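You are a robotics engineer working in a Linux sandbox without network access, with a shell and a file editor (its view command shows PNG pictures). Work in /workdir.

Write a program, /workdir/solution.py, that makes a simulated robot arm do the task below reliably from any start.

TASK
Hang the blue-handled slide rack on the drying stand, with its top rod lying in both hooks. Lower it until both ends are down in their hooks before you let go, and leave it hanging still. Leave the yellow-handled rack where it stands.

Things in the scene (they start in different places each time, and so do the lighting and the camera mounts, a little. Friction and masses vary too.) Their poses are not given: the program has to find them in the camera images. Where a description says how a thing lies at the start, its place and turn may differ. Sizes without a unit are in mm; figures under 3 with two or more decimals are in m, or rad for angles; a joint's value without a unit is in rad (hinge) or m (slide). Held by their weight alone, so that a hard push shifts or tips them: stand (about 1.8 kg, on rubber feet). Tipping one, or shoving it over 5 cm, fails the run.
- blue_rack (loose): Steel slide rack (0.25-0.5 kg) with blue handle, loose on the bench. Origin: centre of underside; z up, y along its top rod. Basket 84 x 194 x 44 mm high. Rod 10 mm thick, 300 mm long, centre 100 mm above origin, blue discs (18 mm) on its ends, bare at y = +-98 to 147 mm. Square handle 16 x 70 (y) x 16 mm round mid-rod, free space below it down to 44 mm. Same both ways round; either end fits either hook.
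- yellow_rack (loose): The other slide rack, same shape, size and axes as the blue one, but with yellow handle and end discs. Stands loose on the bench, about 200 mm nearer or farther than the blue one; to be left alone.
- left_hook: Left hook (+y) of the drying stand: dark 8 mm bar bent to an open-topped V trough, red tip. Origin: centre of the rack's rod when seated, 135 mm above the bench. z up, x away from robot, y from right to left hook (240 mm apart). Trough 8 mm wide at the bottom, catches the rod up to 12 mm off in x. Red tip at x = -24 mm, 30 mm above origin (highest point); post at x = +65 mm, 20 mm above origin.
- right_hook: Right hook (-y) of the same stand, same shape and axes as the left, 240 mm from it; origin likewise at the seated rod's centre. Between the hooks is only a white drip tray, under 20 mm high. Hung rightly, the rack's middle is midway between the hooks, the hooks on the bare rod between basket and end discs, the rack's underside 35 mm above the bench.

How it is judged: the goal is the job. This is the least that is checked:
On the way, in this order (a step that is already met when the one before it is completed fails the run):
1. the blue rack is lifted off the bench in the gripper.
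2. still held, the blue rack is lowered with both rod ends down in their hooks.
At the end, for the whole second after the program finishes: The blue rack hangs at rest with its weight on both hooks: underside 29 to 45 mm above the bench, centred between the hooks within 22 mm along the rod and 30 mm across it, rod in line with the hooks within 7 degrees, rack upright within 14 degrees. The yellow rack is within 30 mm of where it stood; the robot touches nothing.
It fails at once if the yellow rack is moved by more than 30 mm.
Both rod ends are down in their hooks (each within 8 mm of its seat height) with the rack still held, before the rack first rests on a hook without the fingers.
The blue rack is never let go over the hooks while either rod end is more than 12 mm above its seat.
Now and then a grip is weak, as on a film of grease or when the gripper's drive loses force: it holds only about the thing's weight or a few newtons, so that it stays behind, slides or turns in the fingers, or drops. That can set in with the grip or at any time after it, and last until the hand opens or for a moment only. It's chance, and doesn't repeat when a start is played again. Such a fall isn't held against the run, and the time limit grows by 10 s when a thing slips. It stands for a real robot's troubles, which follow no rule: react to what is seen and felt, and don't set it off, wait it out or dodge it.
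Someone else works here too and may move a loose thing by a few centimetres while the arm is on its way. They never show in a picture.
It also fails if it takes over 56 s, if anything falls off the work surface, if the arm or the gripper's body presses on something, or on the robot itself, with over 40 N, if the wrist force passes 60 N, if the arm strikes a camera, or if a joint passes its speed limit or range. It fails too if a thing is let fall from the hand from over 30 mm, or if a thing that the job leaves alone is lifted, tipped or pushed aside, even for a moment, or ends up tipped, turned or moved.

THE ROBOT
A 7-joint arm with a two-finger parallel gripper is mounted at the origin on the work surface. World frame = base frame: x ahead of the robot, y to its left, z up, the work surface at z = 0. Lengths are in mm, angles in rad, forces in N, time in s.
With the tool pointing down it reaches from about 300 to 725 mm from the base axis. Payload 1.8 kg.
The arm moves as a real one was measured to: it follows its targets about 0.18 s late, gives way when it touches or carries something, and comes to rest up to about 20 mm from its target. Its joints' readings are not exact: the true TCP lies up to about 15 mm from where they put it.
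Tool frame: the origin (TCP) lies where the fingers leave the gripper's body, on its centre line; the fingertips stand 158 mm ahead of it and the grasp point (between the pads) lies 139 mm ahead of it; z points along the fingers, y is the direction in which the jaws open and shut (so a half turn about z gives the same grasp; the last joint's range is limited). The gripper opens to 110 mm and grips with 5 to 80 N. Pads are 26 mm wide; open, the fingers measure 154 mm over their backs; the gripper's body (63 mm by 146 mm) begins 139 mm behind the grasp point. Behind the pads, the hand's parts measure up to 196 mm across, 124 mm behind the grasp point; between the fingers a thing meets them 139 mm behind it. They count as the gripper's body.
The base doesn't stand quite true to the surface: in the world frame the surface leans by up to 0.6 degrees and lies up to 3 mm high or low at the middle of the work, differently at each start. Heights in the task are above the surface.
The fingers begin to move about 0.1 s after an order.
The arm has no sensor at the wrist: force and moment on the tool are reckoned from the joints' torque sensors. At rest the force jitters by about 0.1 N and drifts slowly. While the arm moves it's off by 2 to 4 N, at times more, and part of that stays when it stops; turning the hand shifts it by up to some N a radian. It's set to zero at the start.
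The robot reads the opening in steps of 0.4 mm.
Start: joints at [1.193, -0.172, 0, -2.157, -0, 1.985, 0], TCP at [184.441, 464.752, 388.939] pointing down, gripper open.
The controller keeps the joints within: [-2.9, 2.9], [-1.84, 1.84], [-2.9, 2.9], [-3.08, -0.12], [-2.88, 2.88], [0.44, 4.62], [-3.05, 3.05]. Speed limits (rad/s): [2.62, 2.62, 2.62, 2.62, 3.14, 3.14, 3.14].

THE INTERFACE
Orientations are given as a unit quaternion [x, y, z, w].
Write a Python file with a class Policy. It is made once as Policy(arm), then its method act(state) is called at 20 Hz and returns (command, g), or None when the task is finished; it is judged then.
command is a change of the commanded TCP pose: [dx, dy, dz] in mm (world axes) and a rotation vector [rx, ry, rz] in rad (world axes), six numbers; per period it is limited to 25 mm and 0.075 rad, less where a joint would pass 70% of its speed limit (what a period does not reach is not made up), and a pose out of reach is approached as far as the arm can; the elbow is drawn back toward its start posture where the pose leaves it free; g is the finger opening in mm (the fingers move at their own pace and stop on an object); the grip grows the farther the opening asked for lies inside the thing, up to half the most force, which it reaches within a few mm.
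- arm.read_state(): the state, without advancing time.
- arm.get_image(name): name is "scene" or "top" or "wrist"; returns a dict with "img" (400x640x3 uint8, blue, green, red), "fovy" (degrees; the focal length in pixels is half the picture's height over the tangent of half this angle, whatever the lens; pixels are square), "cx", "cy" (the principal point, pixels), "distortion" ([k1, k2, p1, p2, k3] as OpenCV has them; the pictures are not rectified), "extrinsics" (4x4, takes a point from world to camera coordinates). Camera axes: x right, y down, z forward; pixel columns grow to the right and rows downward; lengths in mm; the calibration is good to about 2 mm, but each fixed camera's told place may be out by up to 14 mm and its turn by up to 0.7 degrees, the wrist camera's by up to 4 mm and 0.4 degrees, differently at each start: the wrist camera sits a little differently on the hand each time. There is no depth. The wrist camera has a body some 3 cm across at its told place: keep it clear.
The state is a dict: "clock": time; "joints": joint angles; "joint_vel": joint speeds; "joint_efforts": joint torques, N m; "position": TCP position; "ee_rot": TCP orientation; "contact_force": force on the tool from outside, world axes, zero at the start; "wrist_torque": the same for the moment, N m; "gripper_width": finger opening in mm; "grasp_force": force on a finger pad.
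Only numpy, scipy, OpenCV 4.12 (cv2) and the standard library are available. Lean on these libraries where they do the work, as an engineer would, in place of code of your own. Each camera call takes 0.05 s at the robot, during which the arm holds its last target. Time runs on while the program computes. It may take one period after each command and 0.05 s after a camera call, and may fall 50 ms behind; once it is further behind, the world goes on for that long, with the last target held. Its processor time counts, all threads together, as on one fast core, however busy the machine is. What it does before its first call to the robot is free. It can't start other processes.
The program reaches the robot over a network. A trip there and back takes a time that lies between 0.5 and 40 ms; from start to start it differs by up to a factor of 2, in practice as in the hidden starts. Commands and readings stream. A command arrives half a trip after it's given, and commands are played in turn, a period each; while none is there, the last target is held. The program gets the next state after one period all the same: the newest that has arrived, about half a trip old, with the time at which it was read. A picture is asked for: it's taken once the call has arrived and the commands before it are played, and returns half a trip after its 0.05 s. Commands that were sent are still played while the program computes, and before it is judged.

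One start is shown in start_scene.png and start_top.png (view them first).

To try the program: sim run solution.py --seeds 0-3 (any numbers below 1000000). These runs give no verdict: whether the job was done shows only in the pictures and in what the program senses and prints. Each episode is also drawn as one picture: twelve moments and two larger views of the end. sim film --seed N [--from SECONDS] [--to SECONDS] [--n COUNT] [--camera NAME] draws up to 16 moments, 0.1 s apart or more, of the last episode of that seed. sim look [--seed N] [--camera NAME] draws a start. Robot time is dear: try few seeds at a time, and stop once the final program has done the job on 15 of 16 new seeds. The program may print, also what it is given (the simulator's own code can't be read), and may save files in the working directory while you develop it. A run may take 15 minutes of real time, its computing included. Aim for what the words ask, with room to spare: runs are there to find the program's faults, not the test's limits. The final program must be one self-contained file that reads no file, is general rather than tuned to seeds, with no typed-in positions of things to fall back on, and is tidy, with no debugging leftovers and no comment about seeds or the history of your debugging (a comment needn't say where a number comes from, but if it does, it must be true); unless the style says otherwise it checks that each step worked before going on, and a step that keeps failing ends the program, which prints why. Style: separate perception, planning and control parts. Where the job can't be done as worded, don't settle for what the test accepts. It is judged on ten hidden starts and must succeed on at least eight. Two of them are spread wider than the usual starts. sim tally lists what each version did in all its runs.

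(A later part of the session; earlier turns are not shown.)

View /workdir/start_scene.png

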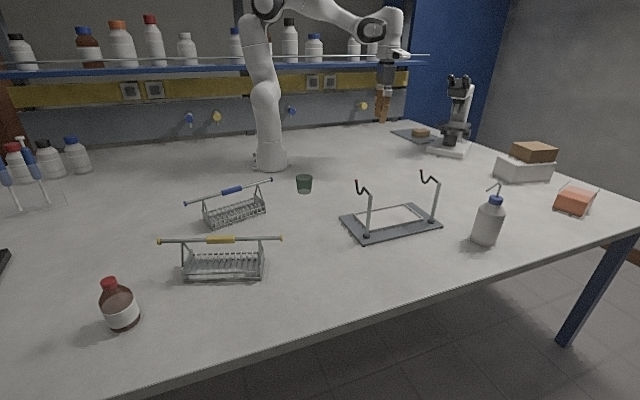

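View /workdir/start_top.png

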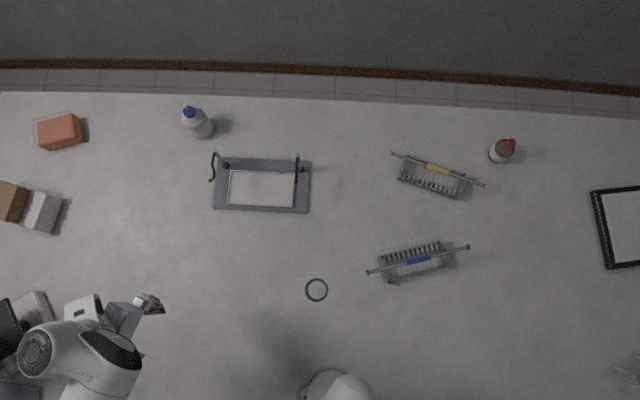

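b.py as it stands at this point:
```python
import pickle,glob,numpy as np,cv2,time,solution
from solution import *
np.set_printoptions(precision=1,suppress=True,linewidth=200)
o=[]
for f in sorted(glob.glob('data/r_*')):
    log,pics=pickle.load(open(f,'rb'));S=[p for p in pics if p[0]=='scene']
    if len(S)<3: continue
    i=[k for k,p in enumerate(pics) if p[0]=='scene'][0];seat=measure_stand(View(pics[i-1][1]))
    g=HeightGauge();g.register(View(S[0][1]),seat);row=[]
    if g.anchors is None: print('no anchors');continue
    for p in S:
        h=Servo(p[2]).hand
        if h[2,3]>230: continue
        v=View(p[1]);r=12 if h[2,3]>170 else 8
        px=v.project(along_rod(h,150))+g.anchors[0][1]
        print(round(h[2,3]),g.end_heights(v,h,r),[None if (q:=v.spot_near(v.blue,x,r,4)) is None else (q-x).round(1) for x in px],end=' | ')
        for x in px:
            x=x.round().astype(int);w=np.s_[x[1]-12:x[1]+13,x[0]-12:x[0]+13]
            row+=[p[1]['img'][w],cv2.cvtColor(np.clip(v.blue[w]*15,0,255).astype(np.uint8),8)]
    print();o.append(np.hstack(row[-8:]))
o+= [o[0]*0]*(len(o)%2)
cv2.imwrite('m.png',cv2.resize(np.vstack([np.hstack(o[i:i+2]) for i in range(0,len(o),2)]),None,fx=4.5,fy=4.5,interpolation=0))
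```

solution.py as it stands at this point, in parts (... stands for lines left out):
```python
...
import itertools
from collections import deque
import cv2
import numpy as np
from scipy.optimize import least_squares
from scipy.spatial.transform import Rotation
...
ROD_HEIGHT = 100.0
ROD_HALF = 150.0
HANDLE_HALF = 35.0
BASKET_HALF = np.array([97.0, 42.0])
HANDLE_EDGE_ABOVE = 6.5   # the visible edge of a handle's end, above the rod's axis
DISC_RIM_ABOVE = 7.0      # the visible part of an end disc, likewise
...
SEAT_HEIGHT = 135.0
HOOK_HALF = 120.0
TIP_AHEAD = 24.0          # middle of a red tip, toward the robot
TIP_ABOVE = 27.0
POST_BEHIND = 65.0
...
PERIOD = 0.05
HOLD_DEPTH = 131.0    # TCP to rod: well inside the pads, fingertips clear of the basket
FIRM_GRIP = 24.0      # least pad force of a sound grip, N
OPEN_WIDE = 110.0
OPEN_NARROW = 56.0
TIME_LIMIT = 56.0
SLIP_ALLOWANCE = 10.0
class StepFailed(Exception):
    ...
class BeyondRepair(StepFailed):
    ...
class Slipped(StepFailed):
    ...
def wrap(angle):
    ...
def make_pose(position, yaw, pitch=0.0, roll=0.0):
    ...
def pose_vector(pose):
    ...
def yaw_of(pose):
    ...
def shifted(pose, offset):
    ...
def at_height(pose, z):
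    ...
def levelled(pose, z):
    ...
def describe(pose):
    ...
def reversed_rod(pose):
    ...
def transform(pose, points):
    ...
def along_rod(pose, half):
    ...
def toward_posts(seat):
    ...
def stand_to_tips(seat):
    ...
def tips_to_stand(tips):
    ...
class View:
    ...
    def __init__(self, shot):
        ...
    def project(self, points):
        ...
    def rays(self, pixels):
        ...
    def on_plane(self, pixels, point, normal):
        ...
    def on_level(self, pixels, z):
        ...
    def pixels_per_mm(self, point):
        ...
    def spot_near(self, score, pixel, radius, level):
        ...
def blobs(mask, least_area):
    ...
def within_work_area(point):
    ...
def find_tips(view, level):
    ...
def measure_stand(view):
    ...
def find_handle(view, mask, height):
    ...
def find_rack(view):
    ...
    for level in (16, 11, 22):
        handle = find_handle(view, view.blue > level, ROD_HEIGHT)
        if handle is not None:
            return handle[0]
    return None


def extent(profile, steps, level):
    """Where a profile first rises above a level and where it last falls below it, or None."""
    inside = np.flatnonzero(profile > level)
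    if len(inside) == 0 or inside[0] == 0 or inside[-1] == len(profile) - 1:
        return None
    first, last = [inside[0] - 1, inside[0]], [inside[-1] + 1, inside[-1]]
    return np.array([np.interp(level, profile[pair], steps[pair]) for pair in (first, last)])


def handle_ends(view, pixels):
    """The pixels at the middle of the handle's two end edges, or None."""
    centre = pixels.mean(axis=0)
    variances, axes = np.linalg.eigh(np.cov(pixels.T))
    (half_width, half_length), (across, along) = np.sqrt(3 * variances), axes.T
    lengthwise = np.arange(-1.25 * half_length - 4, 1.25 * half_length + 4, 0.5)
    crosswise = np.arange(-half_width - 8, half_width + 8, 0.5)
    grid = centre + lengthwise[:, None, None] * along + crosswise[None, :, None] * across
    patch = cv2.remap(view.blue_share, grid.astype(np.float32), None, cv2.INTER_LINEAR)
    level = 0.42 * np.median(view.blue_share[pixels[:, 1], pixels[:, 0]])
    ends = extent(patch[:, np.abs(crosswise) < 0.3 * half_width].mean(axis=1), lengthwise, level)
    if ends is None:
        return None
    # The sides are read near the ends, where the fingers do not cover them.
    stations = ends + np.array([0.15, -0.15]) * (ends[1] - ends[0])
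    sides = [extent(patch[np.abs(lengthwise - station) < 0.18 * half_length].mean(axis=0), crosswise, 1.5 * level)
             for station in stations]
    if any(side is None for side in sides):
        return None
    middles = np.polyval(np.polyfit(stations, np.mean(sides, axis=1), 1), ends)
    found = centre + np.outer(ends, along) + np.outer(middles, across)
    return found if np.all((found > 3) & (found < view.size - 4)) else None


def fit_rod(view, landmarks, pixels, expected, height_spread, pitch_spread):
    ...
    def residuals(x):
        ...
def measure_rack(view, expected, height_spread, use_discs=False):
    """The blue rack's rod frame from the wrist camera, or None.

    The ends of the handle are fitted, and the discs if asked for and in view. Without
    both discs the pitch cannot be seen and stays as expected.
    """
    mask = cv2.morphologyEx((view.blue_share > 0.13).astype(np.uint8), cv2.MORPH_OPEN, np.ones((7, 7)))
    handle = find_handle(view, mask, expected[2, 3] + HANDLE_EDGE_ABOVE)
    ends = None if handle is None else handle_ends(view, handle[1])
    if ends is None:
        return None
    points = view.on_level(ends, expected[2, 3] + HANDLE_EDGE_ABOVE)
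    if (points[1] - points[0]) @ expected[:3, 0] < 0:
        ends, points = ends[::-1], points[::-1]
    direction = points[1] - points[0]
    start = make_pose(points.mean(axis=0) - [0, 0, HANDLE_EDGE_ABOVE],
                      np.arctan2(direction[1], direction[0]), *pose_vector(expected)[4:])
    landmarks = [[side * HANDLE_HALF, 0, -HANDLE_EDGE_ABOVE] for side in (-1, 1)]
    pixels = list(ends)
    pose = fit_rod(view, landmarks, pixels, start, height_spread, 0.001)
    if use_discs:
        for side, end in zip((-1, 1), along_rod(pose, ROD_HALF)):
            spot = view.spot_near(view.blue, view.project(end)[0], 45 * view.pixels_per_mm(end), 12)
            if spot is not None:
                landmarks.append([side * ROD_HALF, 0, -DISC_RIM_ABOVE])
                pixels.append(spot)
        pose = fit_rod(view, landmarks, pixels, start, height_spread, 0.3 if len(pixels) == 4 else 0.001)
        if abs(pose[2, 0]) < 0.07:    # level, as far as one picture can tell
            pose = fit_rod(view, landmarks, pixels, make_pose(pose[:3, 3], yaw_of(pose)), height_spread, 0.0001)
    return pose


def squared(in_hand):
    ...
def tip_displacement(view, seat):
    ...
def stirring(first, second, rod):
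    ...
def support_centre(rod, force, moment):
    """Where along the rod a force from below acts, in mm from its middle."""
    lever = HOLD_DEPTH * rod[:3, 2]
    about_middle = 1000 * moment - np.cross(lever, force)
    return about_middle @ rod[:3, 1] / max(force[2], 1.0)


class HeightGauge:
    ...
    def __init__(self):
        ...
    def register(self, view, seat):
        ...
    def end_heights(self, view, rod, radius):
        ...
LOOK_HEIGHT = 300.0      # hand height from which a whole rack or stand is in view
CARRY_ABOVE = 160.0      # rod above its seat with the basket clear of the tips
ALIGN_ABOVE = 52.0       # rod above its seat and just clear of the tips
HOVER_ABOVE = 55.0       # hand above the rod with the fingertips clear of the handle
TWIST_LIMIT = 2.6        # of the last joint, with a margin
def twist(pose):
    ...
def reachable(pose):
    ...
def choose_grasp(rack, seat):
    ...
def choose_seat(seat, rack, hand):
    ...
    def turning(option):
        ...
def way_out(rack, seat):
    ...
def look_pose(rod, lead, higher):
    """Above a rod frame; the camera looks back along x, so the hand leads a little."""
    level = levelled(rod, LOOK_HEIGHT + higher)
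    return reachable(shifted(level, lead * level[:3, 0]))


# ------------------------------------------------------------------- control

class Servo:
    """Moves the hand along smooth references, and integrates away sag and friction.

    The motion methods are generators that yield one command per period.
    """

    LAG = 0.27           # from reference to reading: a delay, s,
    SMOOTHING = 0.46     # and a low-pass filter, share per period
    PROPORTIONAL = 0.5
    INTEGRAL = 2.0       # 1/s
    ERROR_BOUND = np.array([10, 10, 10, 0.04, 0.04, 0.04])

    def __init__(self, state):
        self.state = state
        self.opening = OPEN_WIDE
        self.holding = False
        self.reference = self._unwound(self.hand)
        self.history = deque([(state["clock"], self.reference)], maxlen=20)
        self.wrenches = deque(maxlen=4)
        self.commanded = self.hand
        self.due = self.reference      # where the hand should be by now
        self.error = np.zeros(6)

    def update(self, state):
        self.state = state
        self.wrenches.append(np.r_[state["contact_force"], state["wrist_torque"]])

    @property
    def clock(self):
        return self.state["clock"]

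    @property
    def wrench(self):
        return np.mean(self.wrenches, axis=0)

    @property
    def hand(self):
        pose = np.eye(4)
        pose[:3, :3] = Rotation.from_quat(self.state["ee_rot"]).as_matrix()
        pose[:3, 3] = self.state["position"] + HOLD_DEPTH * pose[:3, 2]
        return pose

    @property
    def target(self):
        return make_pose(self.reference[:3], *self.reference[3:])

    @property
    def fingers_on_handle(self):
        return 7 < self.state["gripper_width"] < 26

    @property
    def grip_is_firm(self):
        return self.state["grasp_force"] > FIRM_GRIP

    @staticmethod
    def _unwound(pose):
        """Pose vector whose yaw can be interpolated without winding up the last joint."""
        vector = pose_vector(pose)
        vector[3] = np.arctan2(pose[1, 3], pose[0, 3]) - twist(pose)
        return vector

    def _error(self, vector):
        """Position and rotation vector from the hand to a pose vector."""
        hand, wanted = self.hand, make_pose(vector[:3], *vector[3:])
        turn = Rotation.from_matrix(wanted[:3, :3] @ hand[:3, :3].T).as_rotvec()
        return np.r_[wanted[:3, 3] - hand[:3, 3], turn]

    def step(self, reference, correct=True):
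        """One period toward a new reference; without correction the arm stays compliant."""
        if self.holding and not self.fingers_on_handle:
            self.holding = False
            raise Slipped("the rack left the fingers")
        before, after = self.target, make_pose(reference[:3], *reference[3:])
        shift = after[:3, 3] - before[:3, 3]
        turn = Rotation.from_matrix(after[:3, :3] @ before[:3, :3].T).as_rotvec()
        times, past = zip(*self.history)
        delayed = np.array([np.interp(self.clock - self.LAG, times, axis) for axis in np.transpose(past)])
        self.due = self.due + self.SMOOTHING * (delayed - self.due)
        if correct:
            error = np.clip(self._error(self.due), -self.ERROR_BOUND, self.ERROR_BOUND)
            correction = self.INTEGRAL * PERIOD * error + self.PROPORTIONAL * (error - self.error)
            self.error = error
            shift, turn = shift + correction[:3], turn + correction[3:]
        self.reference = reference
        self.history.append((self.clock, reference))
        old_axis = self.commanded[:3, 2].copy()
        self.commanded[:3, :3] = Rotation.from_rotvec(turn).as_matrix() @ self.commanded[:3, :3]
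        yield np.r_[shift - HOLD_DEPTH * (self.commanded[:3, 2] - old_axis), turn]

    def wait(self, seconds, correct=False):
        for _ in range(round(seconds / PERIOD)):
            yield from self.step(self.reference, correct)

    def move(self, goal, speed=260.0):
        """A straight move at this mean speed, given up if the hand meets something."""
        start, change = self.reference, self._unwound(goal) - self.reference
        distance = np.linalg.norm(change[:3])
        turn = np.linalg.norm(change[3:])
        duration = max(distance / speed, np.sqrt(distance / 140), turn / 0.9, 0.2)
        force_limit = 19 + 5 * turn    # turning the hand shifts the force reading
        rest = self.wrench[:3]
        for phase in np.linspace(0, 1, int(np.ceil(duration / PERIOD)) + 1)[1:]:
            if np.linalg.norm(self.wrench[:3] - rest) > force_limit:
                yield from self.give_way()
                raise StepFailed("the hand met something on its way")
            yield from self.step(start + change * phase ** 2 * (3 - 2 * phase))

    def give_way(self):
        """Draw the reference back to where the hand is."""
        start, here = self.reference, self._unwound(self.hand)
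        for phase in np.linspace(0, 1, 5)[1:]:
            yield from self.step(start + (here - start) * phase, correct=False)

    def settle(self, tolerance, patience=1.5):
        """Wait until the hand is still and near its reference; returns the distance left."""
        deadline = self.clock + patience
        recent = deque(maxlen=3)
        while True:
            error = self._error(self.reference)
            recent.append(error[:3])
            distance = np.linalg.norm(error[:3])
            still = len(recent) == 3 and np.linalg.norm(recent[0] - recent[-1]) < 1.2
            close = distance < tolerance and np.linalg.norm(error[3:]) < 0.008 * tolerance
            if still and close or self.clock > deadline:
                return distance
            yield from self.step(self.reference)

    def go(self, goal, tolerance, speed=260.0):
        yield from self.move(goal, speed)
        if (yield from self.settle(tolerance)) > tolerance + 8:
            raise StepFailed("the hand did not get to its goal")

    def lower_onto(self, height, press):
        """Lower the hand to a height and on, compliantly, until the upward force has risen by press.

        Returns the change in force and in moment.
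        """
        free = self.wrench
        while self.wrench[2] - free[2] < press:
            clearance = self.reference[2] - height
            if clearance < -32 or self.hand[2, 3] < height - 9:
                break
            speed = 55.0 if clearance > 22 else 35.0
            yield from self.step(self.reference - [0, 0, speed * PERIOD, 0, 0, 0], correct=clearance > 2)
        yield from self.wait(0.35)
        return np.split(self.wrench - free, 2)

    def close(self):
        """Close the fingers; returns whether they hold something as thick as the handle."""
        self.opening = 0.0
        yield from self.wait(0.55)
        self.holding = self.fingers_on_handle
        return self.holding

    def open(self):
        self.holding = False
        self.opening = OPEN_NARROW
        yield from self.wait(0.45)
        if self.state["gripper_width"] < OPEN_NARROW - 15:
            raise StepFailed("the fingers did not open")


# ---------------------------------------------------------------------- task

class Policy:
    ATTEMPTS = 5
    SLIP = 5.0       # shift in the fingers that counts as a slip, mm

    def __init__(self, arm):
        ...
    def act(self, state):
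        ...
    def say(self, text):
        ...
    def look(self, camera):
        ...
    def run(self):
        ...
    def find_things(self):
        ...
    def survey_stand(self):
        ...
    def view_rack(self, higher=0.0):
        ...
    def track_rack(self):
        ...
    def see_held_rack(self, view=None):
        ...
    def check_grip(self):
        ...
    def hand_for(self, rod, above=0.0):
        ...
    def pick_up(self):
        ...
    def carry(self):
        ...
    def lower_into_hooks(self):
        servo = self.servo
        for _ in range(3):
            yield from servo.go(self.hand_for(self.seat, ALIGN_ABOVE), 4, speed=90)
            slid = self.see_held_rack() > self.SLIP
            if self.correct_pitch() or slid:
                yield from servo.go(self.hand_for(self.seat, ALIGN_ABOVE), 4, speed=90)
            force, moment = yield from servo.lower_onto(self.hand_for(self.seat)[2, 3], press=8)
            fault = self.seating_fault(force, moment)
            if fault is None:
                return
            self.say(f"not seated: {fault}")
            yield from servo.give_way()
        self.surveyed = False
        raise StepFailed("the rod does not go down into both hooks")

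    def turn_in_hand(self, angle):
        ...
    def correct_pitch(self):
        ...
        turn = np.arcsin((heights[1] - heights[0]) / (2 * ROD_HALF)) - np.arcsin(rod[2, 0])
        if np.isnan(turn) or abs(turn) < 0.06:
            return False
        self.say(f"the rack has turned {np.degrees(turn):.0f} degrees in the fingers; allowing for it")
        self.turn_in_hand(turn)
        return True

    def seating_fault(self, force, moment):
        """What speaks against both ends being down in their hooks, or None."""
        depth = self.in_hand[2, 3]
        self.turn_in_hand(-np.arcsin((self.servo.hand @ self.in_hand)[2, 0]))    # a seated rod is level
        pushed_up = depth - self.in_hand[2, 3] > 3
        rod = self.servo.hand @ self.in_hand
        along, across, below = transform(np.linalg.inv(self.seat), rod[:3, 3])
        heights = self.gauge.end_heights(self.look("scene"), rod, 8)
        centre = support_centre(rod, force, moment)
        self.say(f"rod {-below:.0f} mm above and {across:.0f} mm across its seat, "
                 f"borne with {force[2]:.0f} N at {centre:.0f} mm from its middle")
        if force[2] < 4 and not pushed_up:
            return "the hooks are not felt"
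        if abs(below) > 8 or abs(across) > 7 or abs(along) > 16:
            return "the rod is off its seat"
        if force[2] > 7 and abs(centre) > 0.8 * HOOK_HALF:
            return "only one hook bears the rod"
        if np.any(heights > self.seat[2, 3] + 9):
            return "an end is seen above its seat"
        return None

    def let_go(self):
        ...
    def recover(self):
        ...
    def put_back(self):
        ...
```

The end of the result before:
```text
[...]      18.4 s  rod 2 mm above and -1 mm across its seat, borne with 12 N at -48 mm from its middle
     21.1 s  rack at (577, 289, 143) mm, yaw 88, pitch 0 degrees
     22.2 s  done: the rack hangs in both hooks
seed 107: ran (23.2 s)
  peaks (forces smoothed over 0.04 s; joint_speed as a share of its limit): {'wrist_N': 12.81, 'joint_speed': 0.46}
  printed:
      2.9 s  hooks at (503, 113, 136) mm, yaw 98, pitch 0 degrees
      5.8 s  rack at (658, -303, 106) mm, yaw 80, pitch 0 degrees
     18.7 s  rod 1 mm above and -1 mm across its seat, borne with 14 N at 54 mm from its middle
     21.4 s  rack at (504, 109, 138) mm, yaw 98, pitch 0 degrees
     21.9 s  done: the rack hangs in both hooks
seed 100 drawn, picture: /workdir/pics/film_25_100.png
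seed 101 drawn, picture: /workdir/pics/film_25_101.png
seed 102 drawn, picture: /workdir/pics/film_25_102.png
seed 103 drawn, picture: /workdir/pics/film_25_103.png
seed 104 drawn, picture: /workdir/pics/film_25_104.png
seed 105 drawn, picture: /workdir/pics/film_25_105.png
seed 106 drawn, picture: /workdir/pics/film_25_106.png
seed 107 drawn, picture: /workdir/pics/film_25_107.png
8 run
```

```bash
cd /workdir; sim film --seed 106 --from 8.5 --to 12 --n 4 --camera wrist
```

View /workdir/pics/film_25_105.png

```text
picture: /workdir/pics/part_3_106.png
```

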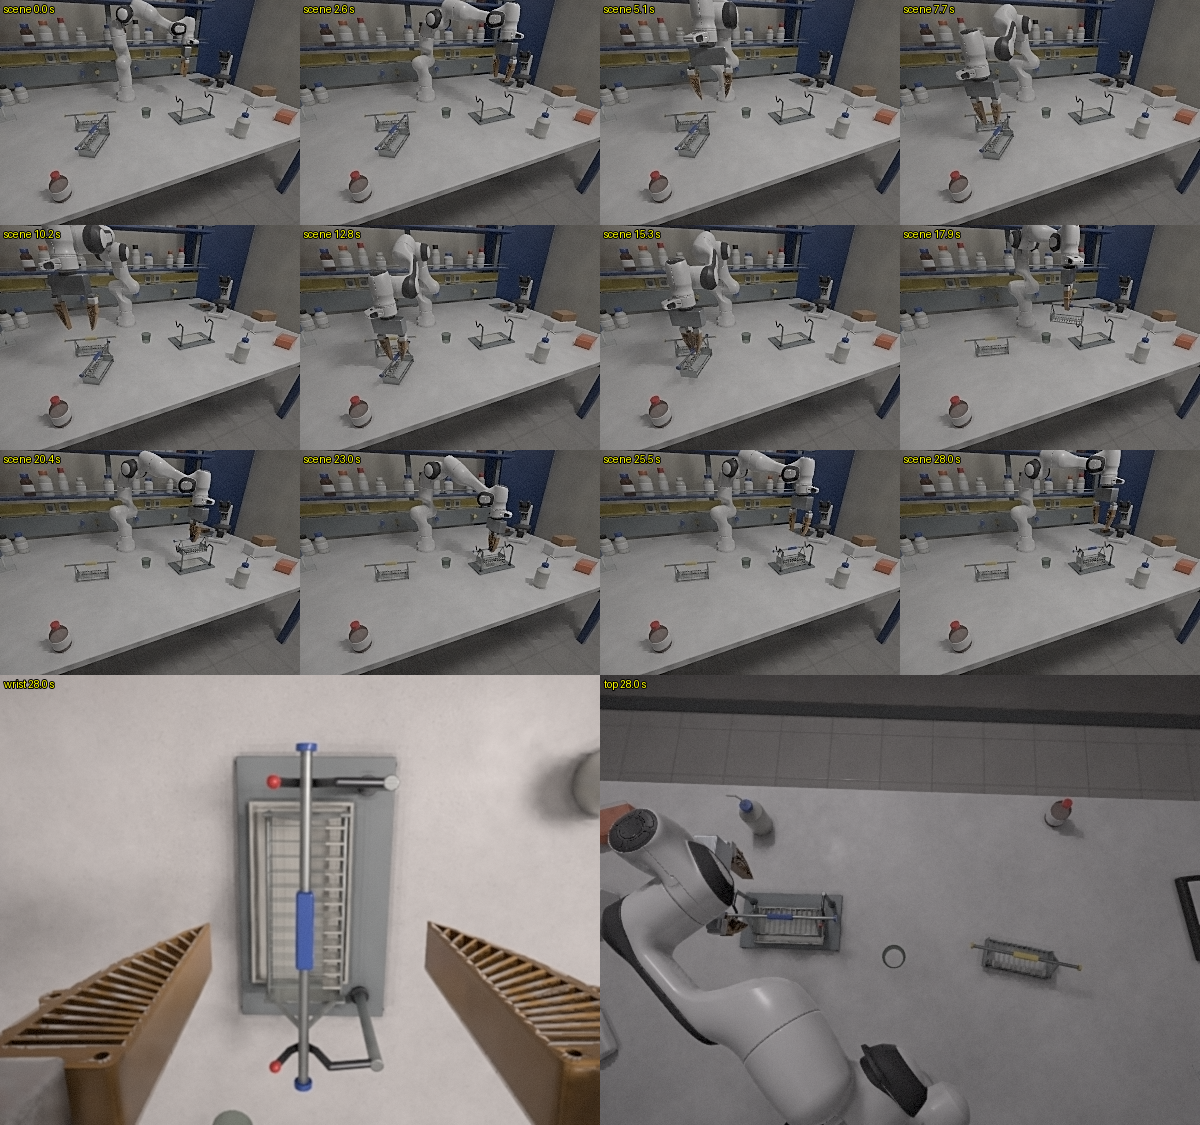

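View /workdir/pics/part_3_106.png

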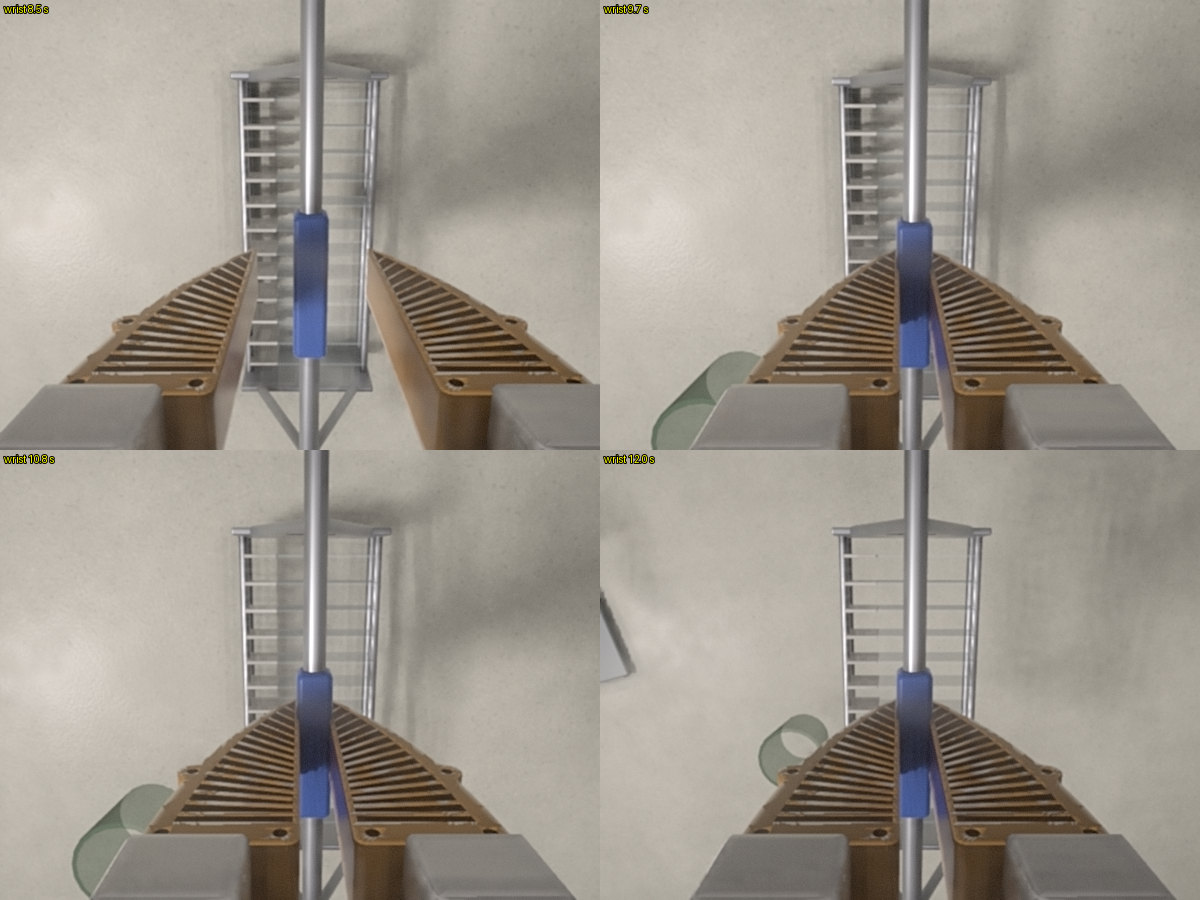

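```bash
cd /workdir; (cat solution.py tail.py; cat <<'E'
_Q=Policy
class Policy(_Q):
    def carry(s):
        yield from s.put_back()
        raise BeyondRepair("end of capture")
E
) > dev.py; sim run dev.py --seeds 106; cat > b.py <<'E'
import pickle,glob,numpy as np,cv2
from solution import *
np.set_printoptions(precision=2,suppress=True,linewidth=200)
log,pics=pickle.load(open(sorted(glob.glob('data/r_*'))[-1],'rb'));o=[]
for n,d,s in pics[-4:]:
    v=View(d);z=lambda a:cv2.resize(a[165:350,290:380],None,fx=4,fy=4,interpolation=cv2.INTER_CUBIC)
    o+=[z(d['img']),cv2.applyColorMap(np.clip(128+z(v.blue_share)*300,0,255).astype(np.uint8),cv2.COLORMAP_JET)]
    print(v.blue_share[210,306:370:2],v.blue_share[305,306:370:2],sep='\n')
cv2.imwrite('m.png',np.hstack(o[2:]))
E
python3 b.py
```

View /workdir/m.png

```text
seed 106: ran (14.67 s)
  peaks (forces smoothed over 0.04 s; joint_speed as a share of its limit): {'wrist_N': 10.33, 'joint_speed': 0.29}
  printed:
    /workdir/data/r_1799215858514337543.pkl
      3.0 s  hooks at (576, 293, 142) mm, yaw 88, pitch 0 degrees
      6.1 s  rack at (440, -163, 101) mm, yaw -18, pitch 0 degrees
      9.4 s  the handle is felt but not seen in the fingers
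     10.5 s  the handle is felt but not seen in the fingers
     13.3 s  attempt 1 failed: end of capture
     13.3 s  giving up: the rack is not hung
seed 106 drawn, picture: /workdir/pics/film_26_106.png
1 run
[0.02 0.02 0.04 0.09 0.16 0.19 0.21 0.21 0.21 0.21 0.2  0.2  0.2  0.19 0.17 0.12 0.05 0.02 0.01 0.01 0.01 0.01 0.01 0.01 0.01 0.01 0.01 0.01 0.01 0.02 0.03 0.04]
[0.02 0.02 0.02 0.02 0.02 0.02 0.03 0.04 0.04 0.04 0.04 0.04 0.03 0.02 0.02 0.02 0.02 0.02 0.02 0.02 0.02 0.02 0.02 0.02 0.02 0.02 0.02 0.02 0.02 0.03 0.03 0.03]
[0.01 0.01 0.04 0.09 0.15 0.19 0.21 0.23 0.23 0.23 0.22 0.22 0.22 0.22 0.22 0.22 0.21 0.2  0.17 0.1  0.04 0.02 0.01 0.01 0.01 0.01 0.01 0.01 0.01 0.01 0.01 0.01]
[0.02 0.03 0.09 0.18 0.26 0.29 0.31 0.33 0.33 0.33 0.33 0.34 0.34 0.33 0.33 0.33 0.32 0.3  0.21 0.09 0.03 0.02 0.01 0.01 0.01 0.01 0.01 0.01 0.01 0.01 0.01 0.01]
[0.02 0.02 0.02 0.03 0.07 0.14 0.2  0.21 0.25 0.26 0.26 0.26 0.26 0.25 0.25 0.25 0.24 0.24 0.24 0.23 0.2  0.11 0.04 0.02 0.01 0.01 0.01 0.01 0.01 0.01 0.01 0.01]
[-0.22 -0.23 -0.23 -0.2  -0.14 -0.07  0.08  0.22  0.3   0.33  0.34  0.34  0.34  0.33  0.34  0.34  0.33  0.33  0.32  0.29  0.18  0.1   0.11  0.17  0.2   0.17  0.07 -0.05 -0.13 -0.14 -0.17 -0.18]
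[0.01 0.01 0.01 0.02 0.06 0.12 0.19 0.21 0.24 0.26 0.26 0.26 0.25 0.25 0.25 0.25 0.24 0.24 0.24 0.23 0.2  0.11 0.04 0.02 0.01 0.01 0.01 0.01 0.01 0.01 0.01 0.01]
[-0.22 -0.23 -0.23 -0.19 -0.13 -0.06  0.09  0.22  0.31  0.33  0.34  0.34  0.34  0.34  0.34  0.34  0.33  0.33  0.32  0.29  0.18  0.1   0.11  0.17  0.2   0.18  0.08 -0.05 -0.12 -0.14 -0.17 -0.18]
```

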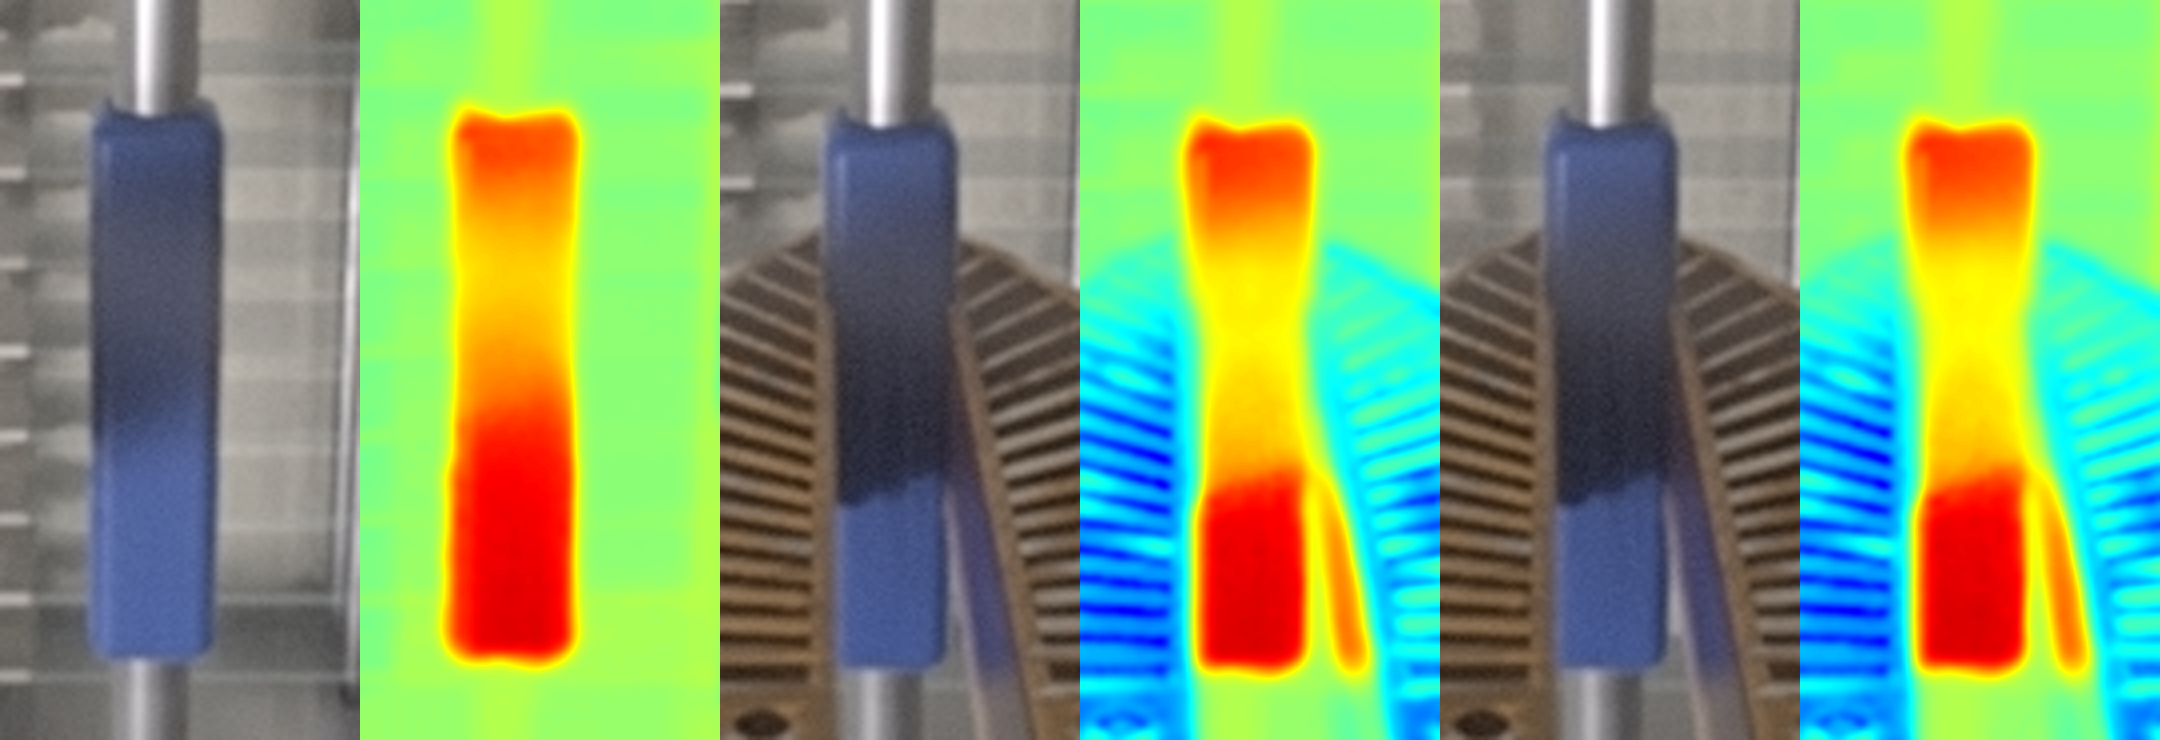

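```bash
cd /workdir; cp solution.py old.py; python3 - <<'E'
s=open('solution.py').read()
def rep(a,b):
    global s
    assert a in s,a
    s=s.replace(a,b)
a=s.index("def extent(");b=s.index("def handle_ends")
s=s[:a]+'''def edge(profile, steps, start, direction, level):
    """Where a profile, followed from an index in a direction, first falls below a level; else NaN."""
    profile, steps = profile[start::direction], steps[start::direction]
    outside = np.argmax(profile < level)
    if outside == 0:
        return np.nan
    pair = [outside, outside - 1]
    return np.interp(level, profile[pair], steps[pair])


'''+s[b:]
a=s.index("    level = 0.42 *");b=s.index("    middles = np.polyval")
s=s[:a]+'''    spine = patch[:, np.abs(crosswise) < 0.3 * half_width].mean(axis=1)
    ends, stations, middles = [], [], []
    for side in (-1, 1):
        # Glare pales parts of the handle, so each edge is judged against the blue just inside it.
        near_end = np.flatnonzero(np.abs(lengthwise - side * 0.75 * half_length) < 0.15 * half_length)
        inner = near_end[np.argmax(spine[near_end])]
        ends.append(edge(spine, lengthwise, inner, side, 0.42 * spine[inner]))
        section = patch[near_end].mean(axis=0)
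        peak = np.argmax(section * (np.abs(crosswise) < 0.5 * half_width))
        middles.append(np.mean([edge(section, crosswise, peak, way, 0.6 * section[peak]) for way in (-1, 1)]))
        stations.append(lengthwise[near_end].mean())
    if np.isnan(ends + middles).any():
        return None
'''+s[b:]
rep('''    middles = np.polyval(np.polyfit(stations, np.mean(sides, axis=1), 1), ends)
    found = centre + np.outer(ends, along) + np.outer(middles, across)''','''    offsets = np.polyval(np.polyfit(stations, middles, 1), ends)
    found = centre + np.outer(ends, along) + np.outer(offsets, across)''')
rep('''np.ones((7, 7)))
''','''np.ones((7, 7)))
    mask = cv2.morphologyEx(mask, cv2.MORPH_CLOSE, np.ones((61, 1)))    # bridges glare across the handle
''')
rep('''            fault = self.seating_fault(force, moment)
''','''            centre = support_centre(servo.hand @ self.in_hand, force, moment)
            fault = self.seating_fault(force[2], centre)
''')
rep('''            yield from servo.give_way()
        self.surveyed''','''            if abs(centre) > self.LOPSIDED:    # the end that bears the load hangs low
                self.turn_in_hand(-0.03 * np.sign(centre))
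            yield from servo.give_way()
        self.surveyed''')
rep("def seating_fault(self, force, moment)","def seating_fault(self, support, centre)")
rep("        centre = support_centre(rod, force, moment)\n","")
rep("borne with {force[2]:.0f}","borne with {support:.0f}")
rep("if force[2] < 4 and","if support < 4 and")
rep("if force[2] > 7 and abs(centre) > 0.8 * HOOK_HALF:","if abs(centre) > self.LOPSIDED:")
rep('''    """Where along the rod a force from below acts, in mm from its middle."""
''','''    """Where along the rod a force from below acts, in mm from its middle; 0 if it is too small to tell."""
    if force[2] < 7:
        return 0.0
''')
rep("/ max(force[2], 1.0)","/ force[2]")
rep('''counts as a slip, mm
''','''counts as a slip, mm
    LOPSIDED = 0.8 * HOOK_HALF    # support this far from the rod's middle comes from one hook
''')
rep("    SLIP = 5.0       #","    SLIP = 5.0                    #")
open('solution.py','w').write(s)
E
cat > b.py <<'E'
import pickle,glob,numpy as np,cv2,old,time
from solution import *
np.set_printoptions(precision=1,suppress=True,linewidth=200)
D={'held':[],'close':[],'far':[]}
for f in sorted(glob.glob('data/r_*')):
    log,pics=pickle.load(open(f,'rb'));zs=[]
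    for n,d,s in pics:
        if n!='wrist':continue
        v=View(d);h=Servo(s).hand;k='held' if s['gripper_width']<26 else 'close' if h[2,3]<230 else 'far'
        e=h if k=='held' else levelled(h,110)
        a=old.measure_rack(v,e,20,k=='far');b=measure_rack(v,e,20,k=='far')
        if (a is None)!=(b is None): print(f[-8:],k,s['clock'],a is None,b is None, None if b is None else (np.linalg.inv(h)@b)[:3,3])
        elif a is not None:
            x=np.r_[(np.linalg.inv(a)@b)[:3,3],np.degrees(wrap(yaw_of(a)-yaw_of(b)))];D[k].append(x)
            if abs(x).max()>2.5: print('  ',f[-8:],k,s['clock'],x)
for k,x in D.items():print(k,len(x),np.mean(x,0),np.std(x,0))
E
python3 b.py
```

```text
   0958.pkl held 12.1167 [-0.4 -1.2  1.2  2.9]
   0958.pkl held 13.0 [-0.4 -1.2  1.2  2.9]
   9005.pkl held 10.0417 [-0.4 -1.3  1.1  3. ]
   9005.pkl held 10.975 [-0.4 -1.5  1.4  3.4]
   9005.pkl held 24.9417 [-0.5 -1.2  1.6  2.7]
7641.pkl far 14.775 False True None
   6670.pkl held 11.1 [-0.4 -1.2  1.6  2.8]
   4551.pkl held 11.1 [-0.4 -1.2  1.6  2.8]
   4551.pkl held 22.9333 [-0.4 -1.1  1.5  2.6]
   7543.pkl close 7.6917 [-0.9  0.1  3.4 -0.1]
7543.pkl held 9.4333 True False [-1.6  0.9  0.4]
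7543.pkl held 10.525 True False [-1.5  0.9  0.3]
held 110 [-0.3 -0.2  0.8  0.5] [0.1 0.4 0.5 0.9]
close 60 [-0.2  0.   0.6  0. ] [0.1 0.  0.5 0. ]
far 81 [-0.   0.   0.1 -0. ] [0.  0.  0.1 0. ]
```

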